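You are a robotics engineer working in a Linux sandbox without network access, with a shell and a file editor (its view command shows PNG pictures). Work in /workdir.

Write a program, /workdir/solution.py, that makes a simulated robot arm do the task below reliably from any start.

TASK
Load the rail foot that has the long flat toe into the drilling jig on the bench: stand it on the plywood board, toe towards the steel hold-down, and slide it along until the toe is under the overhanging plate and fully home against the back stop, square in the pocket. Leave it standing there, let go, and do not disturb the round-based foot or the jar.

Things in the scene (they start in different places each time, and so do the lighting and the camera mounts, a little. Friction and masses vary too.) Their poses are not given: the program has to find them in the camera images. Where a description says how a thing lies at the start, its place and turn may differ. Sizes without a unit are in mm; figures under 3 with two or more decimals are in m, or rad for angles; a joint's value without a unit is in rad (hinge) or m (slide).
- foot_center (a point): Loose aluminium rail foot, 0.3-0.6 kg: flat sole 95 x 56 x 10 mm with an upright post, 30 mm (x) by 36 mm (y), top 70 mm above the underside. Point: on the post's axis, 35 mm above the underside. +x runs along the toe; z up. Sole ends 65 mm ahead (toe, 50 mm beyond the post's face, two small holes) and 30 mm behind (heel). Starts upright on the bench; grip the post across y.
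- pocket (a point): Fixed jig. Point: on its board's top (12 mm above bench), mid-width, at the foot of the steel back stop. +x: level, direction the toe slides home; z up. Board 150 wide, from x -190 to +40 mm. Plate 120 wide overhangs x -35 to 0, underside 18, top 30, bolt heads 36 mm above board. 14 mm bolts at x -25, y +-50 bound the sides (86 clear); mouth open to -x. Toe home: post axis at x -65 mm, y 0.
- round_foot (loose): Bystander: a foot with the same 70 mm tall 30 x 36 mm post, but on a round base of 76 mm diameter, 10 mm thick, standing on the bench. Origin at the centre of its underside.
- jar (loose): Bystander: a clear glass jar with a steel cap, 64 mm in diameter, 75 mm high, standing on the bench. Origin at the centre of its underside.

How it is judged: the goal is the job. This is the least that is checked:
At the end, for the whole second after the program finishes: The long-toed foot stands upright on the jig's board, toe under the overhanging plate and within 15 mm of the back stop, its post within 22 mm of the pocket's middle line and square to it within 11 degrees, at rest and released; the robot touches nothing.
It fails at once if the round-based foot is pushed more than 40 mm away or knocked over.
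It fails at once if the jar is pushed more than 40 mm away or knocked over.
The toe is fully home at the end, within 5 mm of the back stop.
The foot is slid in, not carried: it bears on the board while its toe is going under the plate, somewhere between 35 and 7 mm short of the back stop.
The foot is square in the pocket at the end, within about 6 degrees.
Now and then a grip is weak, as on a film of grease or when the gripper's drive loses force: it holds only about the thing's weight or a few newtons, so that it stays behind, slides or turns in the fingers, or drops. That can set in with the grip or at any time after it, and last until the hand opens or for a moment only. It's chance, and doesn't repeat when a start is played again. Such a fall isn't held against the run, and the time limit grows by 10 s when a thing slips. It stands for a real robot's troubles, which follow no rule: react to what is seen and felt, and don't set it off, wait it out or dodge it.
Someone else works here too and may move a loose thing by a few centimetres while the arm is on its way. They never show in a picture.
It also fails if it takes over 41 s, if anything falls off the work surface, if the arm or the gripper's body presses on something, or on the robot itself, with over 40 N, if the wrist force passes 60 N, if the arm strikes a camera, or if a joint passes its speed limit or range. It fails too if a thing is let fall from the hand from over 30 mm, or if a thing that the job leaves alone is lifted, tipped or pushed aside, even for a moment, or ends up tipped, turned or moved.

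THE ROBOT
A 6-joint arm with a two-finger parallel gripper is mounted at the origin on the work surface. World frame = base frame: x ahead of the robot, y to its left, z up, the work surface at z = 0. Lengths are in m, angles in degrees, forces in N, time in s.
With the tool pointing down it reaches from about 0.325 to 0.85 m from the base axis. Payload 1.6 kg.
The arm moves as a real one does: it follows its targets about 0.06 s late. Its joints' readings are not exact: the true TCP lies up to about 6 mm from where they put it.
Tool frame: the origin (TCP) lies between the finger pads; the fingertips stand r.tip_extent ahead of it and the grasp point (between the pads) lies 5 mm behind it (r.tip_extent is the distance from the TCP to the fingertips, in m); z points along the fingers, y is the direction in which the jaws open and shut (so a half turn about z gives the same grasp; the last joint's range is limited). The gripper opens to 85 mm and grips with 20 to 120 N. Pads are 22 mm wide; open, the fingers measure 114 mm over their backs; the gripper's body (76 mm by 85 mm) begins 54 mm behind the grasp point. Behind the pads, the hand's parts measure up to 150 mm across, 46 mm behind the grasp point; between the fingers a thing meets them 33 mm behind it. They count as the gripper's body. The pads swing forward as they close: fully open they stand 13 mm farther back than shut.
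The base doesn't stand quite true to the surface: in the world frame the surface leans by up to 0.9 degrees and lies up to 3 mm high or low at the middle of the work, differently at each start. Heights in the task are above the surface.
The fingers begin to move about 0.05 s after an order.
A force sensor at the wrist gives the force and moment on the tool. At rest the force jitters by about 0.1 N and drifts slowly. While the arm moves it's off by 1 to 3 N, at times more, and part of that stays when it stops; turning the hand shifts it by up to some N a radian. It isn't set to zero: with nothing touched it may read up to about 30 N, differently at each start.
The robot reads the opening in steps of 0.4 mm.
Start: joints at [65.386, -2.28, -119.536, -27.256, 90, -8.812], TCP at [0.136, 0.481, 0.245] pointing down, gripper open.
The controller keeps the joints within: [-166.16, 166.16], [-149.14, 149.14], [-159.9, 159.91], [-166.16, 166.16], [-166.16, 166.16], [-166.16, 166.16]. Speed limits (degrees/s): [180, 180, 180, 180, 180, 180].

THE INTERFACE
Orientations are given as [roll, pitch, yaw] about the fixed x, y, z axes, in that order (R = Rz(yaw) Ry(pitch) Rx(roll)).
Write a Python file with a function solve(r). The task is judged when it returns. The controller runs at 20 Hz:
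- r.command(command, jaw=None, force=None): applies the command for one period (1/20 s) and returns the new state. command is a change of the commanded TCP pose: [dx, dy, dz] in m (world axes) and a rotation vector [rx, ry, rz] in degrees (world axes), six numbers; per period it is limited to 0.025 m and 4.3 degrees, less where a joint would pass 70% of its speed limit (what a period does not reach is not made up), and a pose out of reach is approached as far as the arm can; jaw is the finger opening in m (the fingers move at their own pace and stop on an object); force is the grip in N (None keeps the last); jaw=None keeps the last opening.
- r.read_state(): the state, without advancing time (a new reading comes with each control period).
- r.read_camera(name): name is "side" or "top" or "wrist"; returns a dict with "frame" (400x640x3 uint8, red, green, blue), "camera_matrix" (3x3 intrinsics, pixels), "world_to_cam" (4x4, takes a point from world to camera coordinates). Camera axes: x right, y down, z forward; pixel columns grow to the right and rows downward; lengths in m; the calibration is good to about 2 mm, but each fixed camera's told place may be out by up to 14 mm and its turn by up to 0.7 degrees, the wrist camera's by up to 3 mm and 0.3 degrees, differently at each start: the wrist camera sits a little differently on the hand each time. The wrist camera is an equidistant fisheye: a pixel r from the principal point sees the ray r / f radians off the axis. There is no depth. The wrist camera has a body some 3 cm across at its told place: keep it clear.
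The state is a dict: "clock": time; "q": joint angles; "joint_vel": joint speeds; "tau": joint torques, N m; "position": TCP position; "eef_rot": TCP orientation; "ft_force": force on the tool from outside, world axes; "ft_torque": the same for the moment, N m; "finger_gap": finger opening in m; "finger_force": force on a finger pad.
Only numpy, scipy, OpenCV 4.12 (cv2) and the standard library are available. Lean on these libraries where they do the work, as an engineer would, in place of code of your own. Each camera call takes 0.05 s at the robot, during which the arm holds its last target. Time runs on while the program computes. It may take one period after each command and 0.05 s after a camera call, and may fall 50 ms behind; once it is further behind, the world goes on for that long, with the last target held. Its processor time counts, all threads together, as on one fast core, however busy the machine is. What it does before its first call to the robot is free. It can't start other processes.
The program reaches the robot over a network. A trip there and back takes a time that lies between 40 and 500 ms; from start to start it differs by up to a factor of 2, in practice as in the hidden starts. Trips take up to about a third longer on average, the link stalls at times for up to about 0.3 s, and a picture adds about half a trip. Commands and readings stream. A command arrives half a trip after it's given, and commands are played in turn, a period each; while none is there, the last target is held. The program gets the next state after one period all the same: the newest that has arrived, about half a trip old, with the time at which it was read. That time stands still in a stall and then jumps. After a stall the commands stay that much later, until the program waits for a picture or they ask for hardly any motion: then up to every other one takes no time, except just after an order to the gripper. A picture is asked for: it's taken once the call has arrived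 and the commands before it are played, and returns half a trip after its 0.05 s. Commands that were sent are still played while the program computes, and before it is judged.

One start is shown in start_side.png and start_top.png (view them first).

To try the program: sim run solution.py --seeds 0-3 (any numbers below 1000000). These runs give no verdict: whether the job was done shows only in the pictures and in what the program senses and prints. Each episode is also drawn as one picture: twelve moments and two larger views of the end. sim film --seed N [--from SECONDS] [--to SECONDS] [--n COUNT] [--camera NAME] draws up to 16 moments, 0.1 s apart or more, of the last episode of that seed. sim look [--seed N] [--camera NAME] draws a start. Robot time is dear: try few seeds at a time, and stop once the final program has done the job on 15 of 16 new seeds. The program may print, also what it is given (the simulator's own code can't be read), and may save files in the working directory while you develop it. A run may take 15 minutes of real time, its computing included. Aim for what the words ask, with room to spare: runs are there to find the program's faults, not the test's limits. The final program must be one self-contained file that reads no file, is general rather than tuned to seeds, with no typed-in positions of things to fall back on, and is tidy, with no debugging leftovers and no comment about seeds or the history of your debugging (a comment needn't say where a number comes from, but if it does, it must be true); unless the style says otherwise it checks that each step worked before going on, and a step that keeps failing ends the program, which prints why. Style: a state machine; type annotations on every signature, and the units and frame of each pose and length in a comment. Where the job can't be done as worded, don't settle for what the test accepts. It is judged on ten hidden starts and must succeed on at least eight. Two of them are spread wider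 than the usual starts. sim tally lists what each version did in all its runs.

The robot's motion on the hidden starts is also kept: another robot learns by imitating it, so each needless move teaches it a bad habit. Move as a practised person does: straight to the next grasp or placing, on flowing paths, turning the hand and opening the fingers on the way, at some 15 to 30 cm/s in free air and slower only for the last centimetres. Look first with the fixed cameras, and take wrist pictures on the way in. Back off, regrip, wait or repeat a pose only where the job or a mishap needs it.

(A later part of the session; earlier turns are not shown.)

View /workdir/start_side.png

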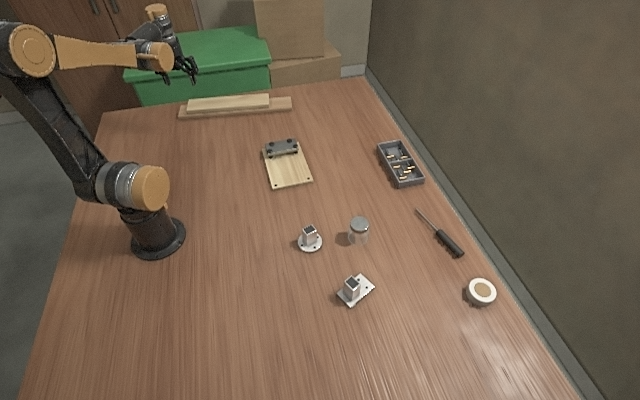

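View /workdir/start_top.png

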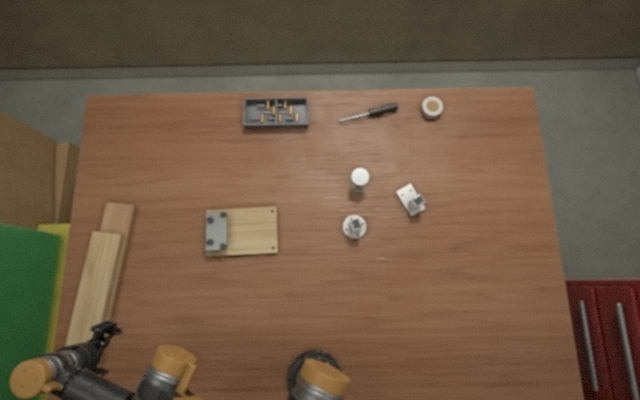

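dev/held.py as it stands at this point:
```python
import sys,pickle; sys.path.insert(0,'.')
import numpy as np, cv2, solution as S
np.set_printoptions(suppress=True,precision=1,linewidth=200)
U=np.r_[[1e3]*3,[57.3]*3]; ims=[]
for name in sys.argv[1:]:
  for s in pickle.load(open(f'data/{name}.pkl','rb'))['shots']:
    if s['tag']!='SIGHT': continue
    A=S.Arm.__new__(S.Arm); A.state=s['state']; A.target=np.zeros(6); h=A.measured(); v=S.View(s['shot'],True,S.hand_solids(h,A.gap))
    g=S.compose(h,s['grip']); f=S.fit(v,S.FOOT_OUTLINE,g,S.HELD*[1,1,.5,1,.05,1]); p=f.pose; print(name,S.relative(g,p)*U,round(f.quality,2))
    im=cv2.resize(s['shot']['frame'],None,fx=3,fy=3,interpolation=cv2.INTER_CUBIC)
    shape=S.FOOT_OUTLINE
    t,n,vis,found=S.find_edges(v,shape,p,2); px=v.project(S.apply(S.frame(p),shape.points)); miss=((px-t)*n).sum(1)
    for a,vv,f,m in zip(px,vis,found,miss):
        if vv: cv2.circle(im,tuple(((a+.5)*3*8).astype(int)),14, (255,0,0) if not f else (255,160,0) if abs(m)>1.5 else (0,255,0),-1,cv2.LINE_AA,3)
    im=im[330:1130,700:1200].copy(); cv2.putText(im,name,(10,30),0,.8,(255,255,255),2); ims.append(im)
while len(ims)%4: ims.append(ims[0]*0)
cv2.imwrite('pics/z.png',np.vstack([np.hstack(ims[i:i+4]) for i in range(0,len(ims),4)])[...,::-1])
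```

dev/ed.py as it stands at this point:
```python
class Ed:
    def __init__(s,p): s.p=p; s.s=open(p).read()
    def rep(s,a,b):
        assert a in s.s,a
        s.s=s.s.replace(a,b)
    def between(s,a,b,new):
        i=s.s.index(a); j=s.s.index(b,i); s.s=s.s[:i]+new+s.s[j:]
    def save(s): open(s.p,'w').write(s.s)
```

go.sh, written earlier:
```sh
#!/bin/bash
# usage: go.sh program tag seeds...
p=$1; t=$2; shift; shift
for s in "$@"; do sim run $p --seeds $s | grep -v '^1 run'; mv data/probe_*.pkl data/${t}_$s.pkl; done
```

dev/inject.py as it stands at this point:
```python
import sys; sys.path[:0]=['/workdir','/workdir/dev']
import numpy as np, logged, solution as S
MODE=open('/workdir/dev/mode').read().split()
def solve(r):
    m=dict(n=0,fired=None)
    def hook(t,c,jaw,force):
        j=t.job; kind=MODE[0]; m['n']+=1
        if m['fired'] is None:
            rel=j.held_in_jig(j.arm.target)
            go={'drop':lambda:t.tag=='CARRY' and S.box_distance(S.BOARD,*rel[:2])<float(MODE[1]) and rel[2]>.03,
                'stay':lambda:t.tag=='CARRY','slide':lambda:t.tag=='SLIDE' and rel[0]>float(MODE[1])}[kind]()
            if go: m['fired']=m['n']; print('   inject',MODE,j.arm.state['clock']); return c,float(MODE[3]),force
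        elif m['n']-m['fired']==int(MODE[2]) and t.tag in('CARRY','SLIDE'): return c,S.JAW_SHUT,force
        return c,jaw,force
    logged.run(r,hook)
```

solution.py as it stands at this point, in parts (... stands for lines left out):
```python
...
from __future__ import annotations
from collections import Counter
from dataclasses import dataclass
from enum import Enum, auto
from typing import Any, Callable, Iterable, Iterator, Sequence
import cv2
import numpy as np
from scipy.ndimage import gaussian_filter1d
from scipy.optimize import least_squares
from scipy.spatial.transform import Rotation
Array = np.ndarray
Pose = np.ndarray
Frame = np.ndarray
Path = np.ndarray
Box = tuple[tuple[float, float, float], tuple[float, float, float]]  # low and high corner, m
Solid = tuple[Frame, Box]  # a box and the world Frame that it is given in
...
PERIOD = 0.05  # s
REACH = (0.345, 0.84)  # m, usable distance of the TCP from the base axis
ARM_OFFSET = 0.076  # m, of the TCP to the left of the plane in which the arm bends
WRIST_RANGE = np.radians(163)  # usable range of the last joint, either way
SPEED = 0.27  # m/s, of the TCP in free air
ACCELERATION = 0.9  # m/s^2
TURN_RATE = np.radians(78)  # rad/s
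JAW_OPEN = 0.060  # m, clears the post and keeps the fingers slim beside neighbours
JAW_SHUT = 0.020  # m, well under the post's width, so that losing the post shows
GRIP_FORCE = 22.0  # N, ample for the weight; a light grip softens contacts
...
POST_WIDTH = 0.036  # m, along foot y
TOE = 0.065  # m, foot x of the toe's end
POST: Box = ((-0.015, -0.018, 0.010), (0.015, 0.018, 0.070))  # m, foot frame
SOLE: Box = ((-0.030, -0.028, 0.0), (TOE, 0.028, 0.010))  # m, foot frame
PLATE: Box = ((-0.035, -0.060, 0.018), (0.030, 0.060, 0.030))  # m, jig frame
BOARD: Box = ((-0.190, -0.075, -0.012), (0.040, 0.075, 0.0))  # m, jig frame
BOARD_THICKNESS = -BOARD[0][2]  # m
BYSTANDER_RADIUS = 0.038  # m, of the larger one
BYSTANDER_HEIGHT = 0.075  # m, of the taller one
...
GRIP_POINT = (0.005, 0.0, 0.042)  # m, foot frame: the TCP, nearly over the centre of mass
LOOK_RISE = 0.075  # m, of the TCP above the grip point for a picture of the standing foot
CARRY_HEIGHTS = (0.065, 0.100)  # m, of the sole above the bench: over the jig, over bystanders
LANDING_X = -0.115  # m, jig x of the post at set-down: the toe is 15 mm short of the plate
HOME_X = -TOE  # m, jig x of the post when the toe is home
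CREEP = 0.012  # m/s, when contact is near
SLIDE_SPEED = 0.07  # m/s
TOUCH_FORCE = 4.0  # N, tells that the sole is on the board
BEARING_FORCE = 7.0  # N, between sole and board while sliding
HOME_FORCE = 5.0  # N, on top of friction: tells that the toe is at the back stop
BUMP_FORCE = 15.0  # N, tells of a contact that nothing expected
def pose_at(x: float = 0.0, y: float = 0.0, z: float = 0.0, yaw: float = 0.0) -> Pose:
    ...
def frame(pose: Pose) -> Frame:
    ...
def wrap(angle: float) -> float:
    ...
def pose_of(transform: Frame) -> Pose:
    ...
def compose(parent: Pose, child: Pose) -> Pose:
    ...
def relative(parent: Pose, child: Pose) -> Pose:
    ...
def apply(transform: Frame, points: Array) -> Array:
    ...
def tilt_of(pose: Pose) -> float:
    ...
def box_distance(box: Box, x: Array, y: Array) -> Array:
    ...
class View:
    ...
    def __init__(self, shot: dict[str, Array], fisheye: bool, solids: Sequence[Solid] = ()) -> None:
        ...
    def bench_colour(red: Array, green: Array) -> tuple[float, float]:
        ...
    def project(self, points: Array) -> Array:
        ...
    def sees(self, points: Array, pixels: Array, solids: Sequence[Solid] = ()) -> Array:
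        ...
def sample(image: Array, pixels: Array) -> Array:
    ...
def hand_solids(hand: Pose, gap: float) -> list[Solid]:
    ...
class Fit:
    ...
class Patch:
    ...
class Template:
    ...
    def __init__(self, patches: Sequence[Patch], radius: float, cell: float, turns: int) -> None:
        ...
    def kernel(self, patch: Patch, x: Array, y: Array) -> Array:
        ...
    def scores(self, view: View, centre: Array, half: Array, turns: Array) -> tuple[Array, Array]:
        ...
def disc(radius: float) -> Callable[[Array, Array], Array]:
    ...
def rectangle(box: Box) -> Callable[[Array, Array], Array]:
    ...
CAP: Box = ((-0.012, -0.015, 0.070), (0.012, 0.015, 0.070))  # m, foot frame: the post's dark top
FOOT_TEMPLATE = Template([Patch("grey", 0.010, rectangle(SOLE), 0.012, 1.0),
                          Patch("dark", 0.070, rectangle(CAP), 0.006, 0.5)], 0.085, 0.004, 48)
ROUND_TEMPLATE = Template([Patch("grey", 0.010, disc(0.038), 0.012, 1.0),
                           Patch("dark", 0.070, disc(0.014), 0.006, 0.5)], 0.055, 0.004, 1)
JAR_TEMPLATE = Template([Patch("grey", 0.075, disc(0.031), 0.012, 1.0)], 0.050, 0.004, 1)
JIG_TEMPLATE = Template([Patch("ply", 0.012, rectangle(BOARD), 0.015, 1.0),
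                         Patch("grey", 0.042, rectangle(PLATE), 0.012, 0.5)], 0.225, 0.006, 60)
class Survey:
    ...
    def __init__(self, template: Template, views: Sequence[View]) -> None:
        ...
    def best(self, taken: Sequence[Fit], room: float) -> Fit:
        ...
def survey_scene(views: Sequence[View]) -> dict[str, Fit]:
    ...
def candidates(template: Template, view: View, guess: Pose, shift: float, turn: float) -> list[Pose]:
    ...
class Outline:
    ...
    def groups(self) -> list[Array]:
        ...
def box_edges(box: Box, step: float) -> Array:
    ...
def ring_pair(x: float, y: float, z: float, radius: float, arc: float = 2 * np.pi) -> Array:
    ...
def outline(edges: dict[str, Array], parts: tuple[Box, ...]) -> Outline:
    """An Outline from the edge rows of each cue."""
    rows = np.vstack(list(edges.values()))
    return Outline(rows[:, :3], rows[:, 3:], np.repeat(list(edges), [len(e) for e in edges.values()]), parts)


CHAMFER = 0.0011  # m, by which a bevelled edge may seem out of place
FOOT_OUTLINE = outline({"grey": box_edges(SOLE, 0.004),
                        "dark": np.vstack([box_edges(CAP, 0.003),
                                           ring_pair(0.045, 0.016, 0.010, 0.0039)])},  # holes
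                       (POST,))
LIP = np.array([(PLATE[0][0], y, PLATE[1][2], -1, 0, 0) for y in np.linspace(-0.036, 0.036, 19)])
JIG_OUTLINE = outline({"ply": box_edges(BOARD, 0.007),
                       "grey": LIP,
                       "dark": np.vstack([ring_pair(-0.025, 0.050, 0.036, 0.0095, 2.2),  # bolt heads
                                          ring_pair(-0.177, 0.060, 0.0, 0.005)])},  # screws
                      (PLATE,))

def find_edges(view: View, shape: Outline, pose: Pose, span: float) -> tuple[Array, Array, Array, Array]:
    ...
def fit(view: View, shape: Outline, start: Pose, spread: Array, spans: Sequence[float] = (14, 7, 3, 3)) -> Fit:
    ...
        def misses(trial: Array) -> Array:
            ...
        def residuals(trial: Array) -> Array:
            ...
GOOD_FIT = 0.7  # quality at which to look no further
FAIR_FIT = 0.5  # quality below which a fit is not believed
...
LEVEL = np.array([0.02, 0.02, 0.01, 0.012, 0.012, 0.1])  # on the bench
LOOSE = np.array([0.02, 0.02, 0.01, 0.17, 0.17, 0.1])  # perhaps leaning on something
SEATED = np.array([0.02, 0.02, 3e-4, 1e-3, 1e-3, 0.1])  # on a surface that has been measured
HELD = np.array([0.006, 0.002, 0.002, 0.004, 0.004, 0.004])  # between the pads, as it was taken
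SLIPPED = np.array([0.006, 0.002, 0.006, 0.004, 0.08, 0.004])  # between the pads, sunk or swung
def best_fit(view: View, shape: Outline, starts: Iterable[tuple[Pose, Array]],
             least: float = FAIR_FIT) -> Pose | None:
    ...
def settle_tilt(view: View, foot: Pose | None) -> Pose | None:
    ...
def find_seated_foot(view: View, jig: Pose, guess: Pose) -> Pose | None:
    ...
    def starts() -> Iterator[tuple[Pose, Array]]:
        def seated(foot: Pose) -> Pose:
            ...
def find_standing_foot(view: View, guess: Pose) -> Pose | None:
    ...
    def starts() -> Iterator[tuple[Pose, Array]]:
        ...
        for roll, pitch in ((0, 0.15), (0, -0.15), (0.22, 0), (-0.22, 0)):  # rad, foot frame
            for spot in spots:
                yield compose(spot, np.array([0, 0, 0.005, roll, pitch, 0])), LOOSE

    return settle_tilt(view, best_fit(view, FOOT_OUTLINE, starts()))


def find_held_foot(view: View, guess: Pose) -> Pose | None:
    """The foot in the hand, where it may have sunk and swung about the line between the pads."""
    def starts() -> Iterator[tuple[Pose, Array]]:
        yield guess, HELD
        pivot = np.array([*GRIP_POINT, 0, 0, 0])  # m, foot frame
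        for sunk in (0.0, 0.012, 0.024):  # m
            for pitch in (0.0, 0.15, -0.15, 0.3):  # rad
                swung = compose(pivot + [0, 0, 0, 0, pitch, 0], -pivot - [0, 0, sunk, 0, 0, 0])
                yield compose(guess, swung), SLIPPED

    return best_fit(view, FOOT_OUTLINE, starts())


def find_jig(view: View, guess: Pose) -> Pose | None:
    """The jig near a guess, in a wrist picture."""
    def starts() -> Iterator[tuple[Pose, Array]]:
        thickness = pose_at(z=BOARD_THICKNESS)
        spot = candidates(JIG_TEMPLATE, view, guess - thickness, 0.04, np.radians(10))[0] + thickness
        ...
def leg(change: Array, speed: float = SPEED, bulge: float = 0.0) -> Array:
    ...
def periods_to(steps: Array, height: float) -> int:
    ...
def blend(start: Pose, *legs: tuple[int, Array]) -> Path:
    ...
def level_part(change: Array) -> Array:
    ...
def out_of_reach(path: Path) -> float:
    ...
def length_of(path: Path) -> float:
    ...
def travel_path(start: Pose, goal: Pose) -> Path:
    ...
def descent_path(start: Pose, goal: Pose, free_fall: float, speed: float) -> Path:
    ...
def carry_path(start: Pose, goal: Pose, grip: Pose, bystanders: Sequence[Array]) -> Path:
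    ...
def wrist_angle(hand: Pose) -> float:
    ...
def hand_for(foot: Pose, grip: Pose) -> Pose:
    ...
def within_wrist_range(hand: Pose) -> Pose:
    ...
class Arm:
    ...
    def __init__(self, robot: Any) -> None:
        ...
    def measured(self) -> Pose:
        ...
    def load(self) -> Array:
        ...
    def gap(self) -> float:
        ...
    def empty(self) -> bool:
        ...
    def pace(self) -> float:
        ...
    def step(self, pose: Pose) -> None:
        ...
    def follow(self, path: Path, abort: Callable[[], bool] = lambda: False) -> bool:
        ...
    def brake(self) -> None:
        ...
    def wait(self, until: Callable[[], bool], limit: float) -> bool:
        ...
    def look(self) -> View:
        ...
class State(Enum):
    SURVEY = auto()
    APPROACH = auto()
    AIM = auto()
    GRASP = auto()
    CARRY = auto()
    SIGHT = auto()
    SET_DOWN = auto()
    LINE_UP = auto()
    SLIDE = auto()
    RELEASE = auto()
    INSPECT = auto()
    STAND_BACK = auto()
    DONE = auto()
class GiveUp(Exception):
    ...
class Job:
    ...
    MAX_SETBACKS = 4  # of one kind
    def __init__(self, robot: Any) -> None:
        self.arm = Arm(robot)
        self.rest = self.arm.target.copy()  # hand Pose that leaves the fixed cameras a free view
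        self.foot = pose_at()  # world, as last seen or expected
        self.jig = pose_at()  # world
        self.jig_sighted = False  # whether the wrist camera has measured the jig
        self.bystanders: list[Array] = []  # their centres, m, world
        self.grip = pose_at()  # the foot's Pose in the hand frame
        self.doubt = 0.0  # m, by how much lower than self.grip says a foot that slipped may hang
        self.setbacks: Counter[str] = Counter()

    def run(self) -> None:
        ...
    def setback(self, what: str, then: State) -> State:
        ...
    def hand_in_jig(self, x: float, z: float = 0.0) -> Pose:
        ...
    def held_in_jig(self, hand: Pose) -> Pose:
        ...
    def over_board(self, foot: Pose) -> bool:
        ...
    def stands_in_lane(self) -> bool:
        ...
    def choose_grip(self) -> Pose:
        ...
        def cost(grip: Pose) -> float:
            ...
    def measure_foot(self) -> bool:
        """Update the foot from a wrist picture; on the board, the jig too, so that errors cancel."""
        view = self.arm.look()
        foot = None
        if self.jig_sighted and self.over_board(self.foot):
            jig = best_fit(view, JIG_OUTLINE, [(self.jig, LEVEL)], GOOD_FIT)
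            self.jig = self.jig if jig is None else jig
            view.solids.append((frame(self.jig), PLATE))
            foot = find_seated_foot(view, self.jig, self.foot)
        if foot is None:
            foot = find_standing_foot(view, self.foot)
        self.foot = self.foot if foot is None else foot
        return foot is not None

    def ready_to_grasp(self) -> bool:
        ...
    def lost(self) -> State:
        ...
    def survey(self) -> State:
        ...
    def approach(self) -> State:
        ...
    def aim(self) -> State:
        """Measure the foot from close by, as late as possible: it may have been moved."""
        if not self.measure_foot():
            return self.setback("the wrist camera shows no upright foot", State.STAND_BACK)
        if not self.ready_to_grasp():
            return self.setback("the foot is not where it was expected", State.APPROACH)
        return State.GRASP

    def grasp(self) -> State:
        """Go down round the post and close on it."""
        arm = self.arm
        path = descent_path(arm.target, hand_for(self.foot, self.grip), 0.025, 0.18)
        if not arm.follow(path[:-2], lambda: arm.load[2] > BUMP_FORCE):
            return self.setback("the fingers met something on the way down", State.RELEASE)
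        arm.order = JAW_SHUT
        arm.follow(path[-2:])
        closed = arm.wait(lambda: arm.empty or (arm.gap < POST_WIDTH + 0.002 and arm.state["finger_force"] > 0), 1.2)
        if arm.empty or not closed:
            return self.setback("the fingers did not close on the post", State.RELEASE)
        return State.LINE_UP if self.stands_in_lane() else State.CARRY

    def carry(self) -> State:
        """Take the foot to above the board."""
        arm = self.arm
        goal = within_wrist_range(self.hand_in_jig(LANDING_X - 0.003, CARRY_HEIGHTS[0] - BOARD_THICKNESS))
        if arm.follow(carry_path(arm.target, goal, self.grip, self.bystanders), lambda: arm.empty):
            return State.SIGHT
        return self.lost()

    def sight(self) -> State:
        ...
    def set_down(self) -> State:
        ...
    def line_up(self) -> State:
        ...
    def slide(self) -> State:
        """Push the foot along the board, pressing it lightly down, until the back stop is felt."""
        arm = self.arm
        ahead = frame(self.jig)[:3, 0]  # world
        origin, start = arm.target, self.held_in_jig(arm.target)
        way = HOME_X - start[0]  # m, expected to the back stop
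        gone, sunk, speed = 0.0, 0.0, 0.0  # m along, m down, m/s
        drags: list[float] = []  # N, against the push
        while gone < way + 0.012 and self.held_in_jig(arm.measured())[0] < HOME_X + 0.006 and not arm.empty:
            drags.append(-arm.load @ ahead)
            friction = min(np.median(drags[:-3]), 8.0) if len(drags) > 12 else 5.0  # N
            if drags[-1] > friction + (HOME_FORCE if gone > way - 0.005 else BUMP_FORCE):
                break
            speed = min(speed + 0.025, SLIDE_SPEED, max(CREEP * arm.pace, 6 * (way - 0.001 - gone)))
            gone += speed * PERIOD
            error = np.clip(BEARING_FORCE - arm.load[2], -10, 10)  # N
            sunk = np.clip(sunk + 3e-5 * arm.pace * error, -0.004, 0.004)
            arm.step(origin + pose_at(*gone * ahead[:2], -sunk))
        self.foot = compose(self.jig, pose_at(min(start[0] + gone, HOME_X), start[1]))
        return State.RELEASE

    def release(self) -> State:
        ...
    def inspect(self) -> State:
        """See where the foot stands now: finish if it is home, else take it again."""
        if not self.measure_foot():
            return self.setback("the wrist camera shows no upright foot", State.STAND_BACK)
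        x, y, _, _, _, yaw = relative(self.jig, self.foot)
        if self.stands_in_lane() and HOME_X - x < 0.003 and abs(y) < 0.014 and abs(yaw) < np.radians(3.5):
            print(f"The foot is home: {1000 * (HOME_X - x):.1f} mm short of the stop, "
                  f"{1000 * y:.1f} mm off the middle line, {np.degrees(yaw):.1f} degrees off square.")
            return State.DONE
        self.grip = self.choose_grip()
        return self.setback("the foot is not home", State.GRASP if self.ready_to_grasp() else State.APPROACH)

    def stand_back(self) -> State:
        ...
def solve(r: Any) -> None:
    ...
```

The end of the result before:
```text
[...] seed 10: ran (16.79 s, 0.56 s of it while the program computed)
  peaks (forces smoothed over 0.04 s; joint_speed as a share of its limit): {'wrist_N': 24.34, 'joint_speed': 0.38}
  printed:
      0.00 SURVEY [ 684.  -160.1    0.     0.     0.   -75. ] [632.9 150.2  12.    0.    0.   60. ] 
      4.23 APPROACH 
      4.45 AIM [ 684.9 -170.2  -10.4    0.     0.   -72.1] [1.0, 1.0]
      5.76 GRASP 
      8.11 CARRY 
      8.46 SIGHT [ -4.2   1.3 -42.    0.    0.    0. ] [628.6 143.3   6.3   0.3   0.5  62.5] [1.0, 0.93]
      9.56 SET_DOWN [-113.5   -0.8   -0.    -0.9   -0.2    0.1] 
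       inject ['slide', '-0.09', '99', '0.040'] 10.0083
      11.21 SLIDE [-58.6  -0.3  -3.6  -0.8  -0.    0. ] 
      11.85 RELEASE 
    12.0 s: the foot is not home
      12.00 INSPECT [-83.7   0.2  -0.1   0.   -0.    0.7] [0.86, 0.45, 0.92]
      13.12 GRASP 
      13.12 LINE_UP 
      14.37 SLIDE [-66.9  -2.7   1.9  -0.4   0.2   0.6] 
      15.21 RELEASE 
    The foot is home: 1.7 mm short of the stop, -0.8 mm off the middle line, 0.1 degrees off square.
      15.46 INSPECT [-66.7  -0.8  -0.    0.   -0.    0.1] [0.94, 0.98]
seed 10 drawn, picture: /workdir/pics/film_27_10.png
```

```bash
cd /workdir; sim film --seed 9 --from 5.5 --to 10.5 --n 12 --camera wrist; python3 dev/held.py b_2 b_1 >/dev/null; python3 - <<'EOF'
import sys,pickle; sys.path.insert(0,'.')
import numpy as np, solution as S
np.set_printoptions(suppress=True,precision=1,linewidth=200)
# where was the hand when the foot was nudged?
for n,t in (('b_2',3.2),('b_3',3.4),('i_8',3.6),('i_9',2.9)):
    d=pickle.load(open(f'data/{n}.pkl','rb')); f=d['shots'][2]['foot']
    for dt in(-.05,.05):
        st=min((l[3] for l in d['log']),key=lambda s:abs(s['clock']-t-dt)); v=st['position']-f[:3]-[0,0,.035]; print(n,np.hypot(*v[:2]).round(3),np.linalg.norm(v).round(3),end='  ')
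    print(d['shots'][2]['state']['clock'])
s=[s for s in pickle.load(open('data/b_2.pkl','rb'))['shots'] if s['tag']=='SIGHT'][0]
A=S.Arm.__new__(S.Arm); A.state=s['state']; A.target=np.zeros(6); h=A.measured(); v=S.View(s['shot'],True,S.hand_solids(h,A.gap))
p=S.fit(v,S.FOOT_OUTLINE,S.compose(h,s['grip']),S.HELD).pose; sh=S.FOOT_OUTLINE
t,n,vis,found=S.find_edges(v,sh,p,3); miss=((t-v.project(S.apply(S.frame(p),sh.points)))*n).sum(1)
for g in sh.groups(): print(miss[g&vis],found[g&vis]*1)
EOF
```

```text
picture: /workdir/pics/part_0_9.png
b_2 0.149 0.183  b_2 0.121 0.159  3.8583
b_3 0.269 0.295  b_3 0.254 0.279  4.5583
i_8 0.116 0.18  i_8 0.089 0.156  4.2833
i_9 0.11 0.175  i_9 0.083 0.15  3.5333
[-1.  -0.9 -0.7 -0.6 -0.6 -0.6 -0.5  0.1  0.6 -0.3 -0.5  1.2  1.2  0.2] [1 1 1 1 1 1 1 1 1 1 1 1 1 1]
[-3.1 -0.5 -2.8 -0.3 -3.1 -0.1 -2.9  0.1 -3.4 -0.4 -3.1 -0.3] [1 1 1 1 1 1 1 1 1 1 1 1]
[-0.   2.3  1.4  1.   1.5  1.   1.3  0.8  1.3  0.8  1.4  0.9  1.4  0.6  1.3  0.8  1.3  1.   1.2  1.3] [1 1 1 1 1 1 1 1 1 1 1 1 1 1 1 1 1 1 1 1]
```

View /workdir/pics/part_0_9.png

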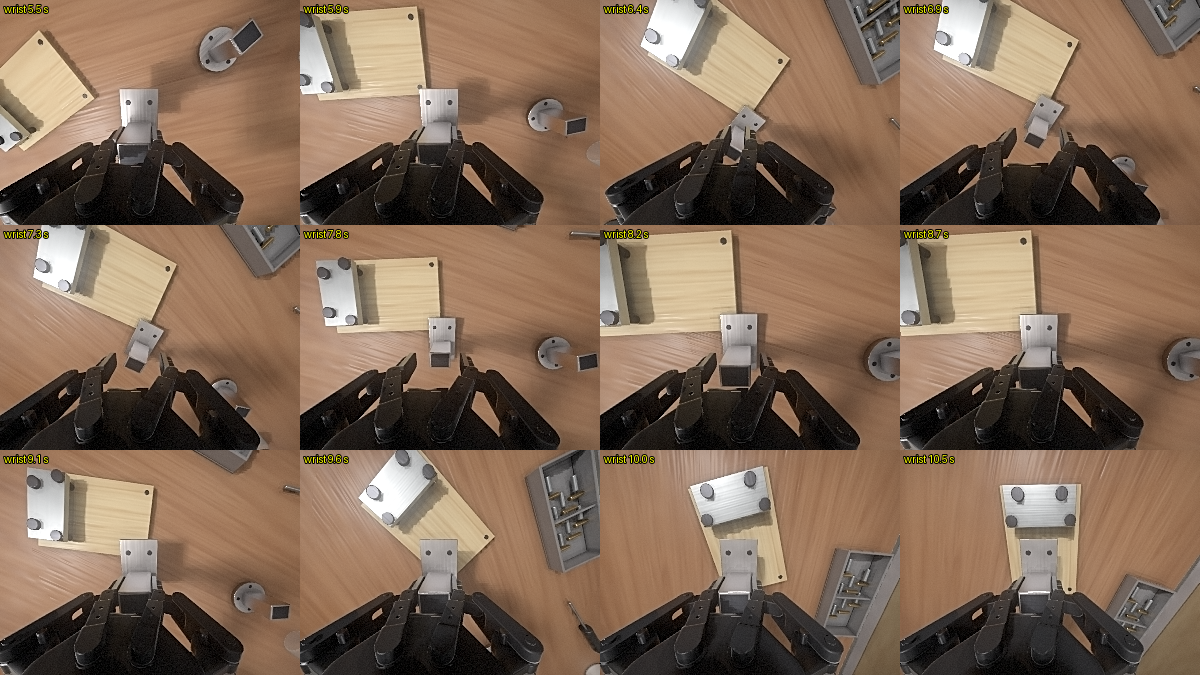

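```bash
cd /workdir; python3 - <<'EOF'
import sys; sys.path.insert(0,'dev')
from ed import Ed
e=Ed('solution.py')
e.rep("        yield guess, HELD\n","")
e.rep('''SLIPPED

    return best_fit(view, FOOT_OUTLINE, starts())''','''SLIPPED

    as_taken = fit(view, FOOT_OUTLINE, guess, HELD)
    return as_taken.pose if as_taken.quality > 0.55 else best_fit(view, FOOT_OUTLINE, starts())''')
e.rep("LIP = np.array","SOLE_OUTLINE = outline({\"grey\": box_edges(SOLE, 0.004)}, (POST,))\nLIP = np.array")
e.rep('''def find_held_foot''','''def find_sole(view: View, guess: Pose) -> Pose | None:
    """The foot near a guess by its sole alone, for when glare hides the post's top."""
    spots = candidates(FOOT_TEMPLATE, view, guess, 0.06, np.radians(25))
    return best_fit(view, SOLE_OUTLINE, [(spot, LEVEL) for spot in spots], GOOD_FIT)


def find_held_foot''')
e.rep('''            foot = find_standing_foot(view, self.foot)
''','''            foot = find_standing_foot(view, self.foot)
        if foot is None and not self.over_board(self.foot):
            foot = find_sole(view, self.foot)
''')
e.rep('''        self.setbacks: Counter''','''        self.stop_felt = False  # whether the last push met the back stop where it was expected
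        self.setbacks: Counter''')
e.rep('''            if drags[-1] > friction + (HOME_FORCE if gone > way - 0.005 else BUMP_FORCE):
                break
''','''            near = gone > way - 0.005
            if drags[-1] > friction + (HOME_FORCE if near else BUMP_FORCE):
                self.stop_felt = near
                break
''')
e.rep('''        arm = self.arm
        path = descent_path(arm.target, hand_for''','''        arm, self.stop_felt = self.arm, False
        path = descent_path(arm.target, hand_for''')
e.between('''        if not self.measure_foot():
            return self.setback("the wrist camera shows no upright foot", State.STAND_BACK)
        x, y''','            print(f"The foot is home','''        if not self.measure_foot():
            if self.stop_felt:
                print("The back stop was felt, but the picture does not confirm that the foot is home.")
                return State.DONE
            return self.setback("the wrist camera shows no upright foot", State.STAND_BACK)
        x, y, _, _, _, yaw = relative(self.jig, self.foot)
        at_stop = HOME_X - x < (0.0035 if self.stop_felt else 0.002)
        if self.stands_in_lane() and at_stop and abs(y) < 0.014 and abs(yaw) < np.radians(3.5):
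''')
e.save()
EOF
cat > dev/fuse.py <<'EOF'
import sys; sys.path[:0]=['/workdir','/workdir/dev']
import numpy as np, logged, solution as S
def solve(r):
    f=S.find_jig
    S.find_jig=lambda v,g: f(v,g)-S.pose_at(z=0.009)
    logged.run(r)
EOF
dev/go.sh dev/fuse.py f 11; python3 dev/draw.py c_6 i_9:SIGHT:INSPECT i_8:SIGHT
```

View /workdir/pics/z.png

```text
seed 11: ran (16.63 s, 0.42 s of it while the program computed)
  peaks (forces smoothed over 0.04 s; joint_speed as a share of its limit): {'wrist_N': 35.94, 'joint_speed': 0.24}
  printed:
      0.00 SURVEY [ 552.9 -332.     0.     0.     0.    -7.5] [554.8 144.   12.    0.    0.   54. ] 
      4.49 APPROACH 
      4.79 AIM [ 547.4 -335.7  -10.6    0.     0.    -5.2] [1.0, 1.0]
      5.79 GRASP 
    6.4 s: the foot slipped out of the fingers
      6.44 CARRY 
      6.69 APPROACH 
      6.81 AIM [ 545.2 -336.4  -10.3    0.     0.    -5.3] [1.0, 1.0]
      7.81 GRASP 
    8.5 s: the foot slipped out of the fingers
      8.46 CARRY 
      8.66 APPROACH 
      8.79 AIM [ 541.2 -336.1  -10.5    0.     0.    -5.4] [1.0, 1.0]
      9.79 GRASP 
      12.09 CARRY 
      12.21 SIGHT [ -5.4   0.  -42.    0.   -0.   -0. ] [559.5 142.8  -7.4  -0.1  -0.   53.4] [1.0, 0.99]
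      12.92 SET_DOWN [-115.1   -3.6    7.7   -0.3   -0.2   -0.1] 
      14.31 SLIDE [-65.9  -3.8   7.5  -0.4  -0.1  -0.2] 
      15.11 RELEASE 
    The foot is home: 1.1 mm short of the stop, -5.1 mm off the middle line, -1.0 degrees off square.
      15.32 INSPECT [-66.1  -5.1  -0.    0.   -0.   -1. ] [0.95, 0.98]
seed 11 drawn, picture: /workdir/pics/film_28_11.png
c_6 SIGHT [619.3 215.7  10.1   0.    0.7  79.2] [-112.3   -6.1   50.9   -0.7   -0.1   -1.2]
c_6 INSPECT [619.1 215.4   9.4  -0.7   0.8  79.4] [-66.5  -1.8  -0.3   0.5  -0.1   0.1]
i_9 SIGHT [571.5 300.4   4.5  -0.    0.6 109.3] [-117.7    3.7   58.5   -0.6    0.2   -1.3]
i_9 INSPECT [571.5 299.8   4.1  -0.5   0.4 109.3] [-66.1  -1.3  -0.2   0.5  -0.1  -0.1]
i_8 SIGHT [374.5 191.7   8.4  -0.1   0.3 110. ] [-133.5    6.9   54.3   -0.1   -0.1   -2.1]
```

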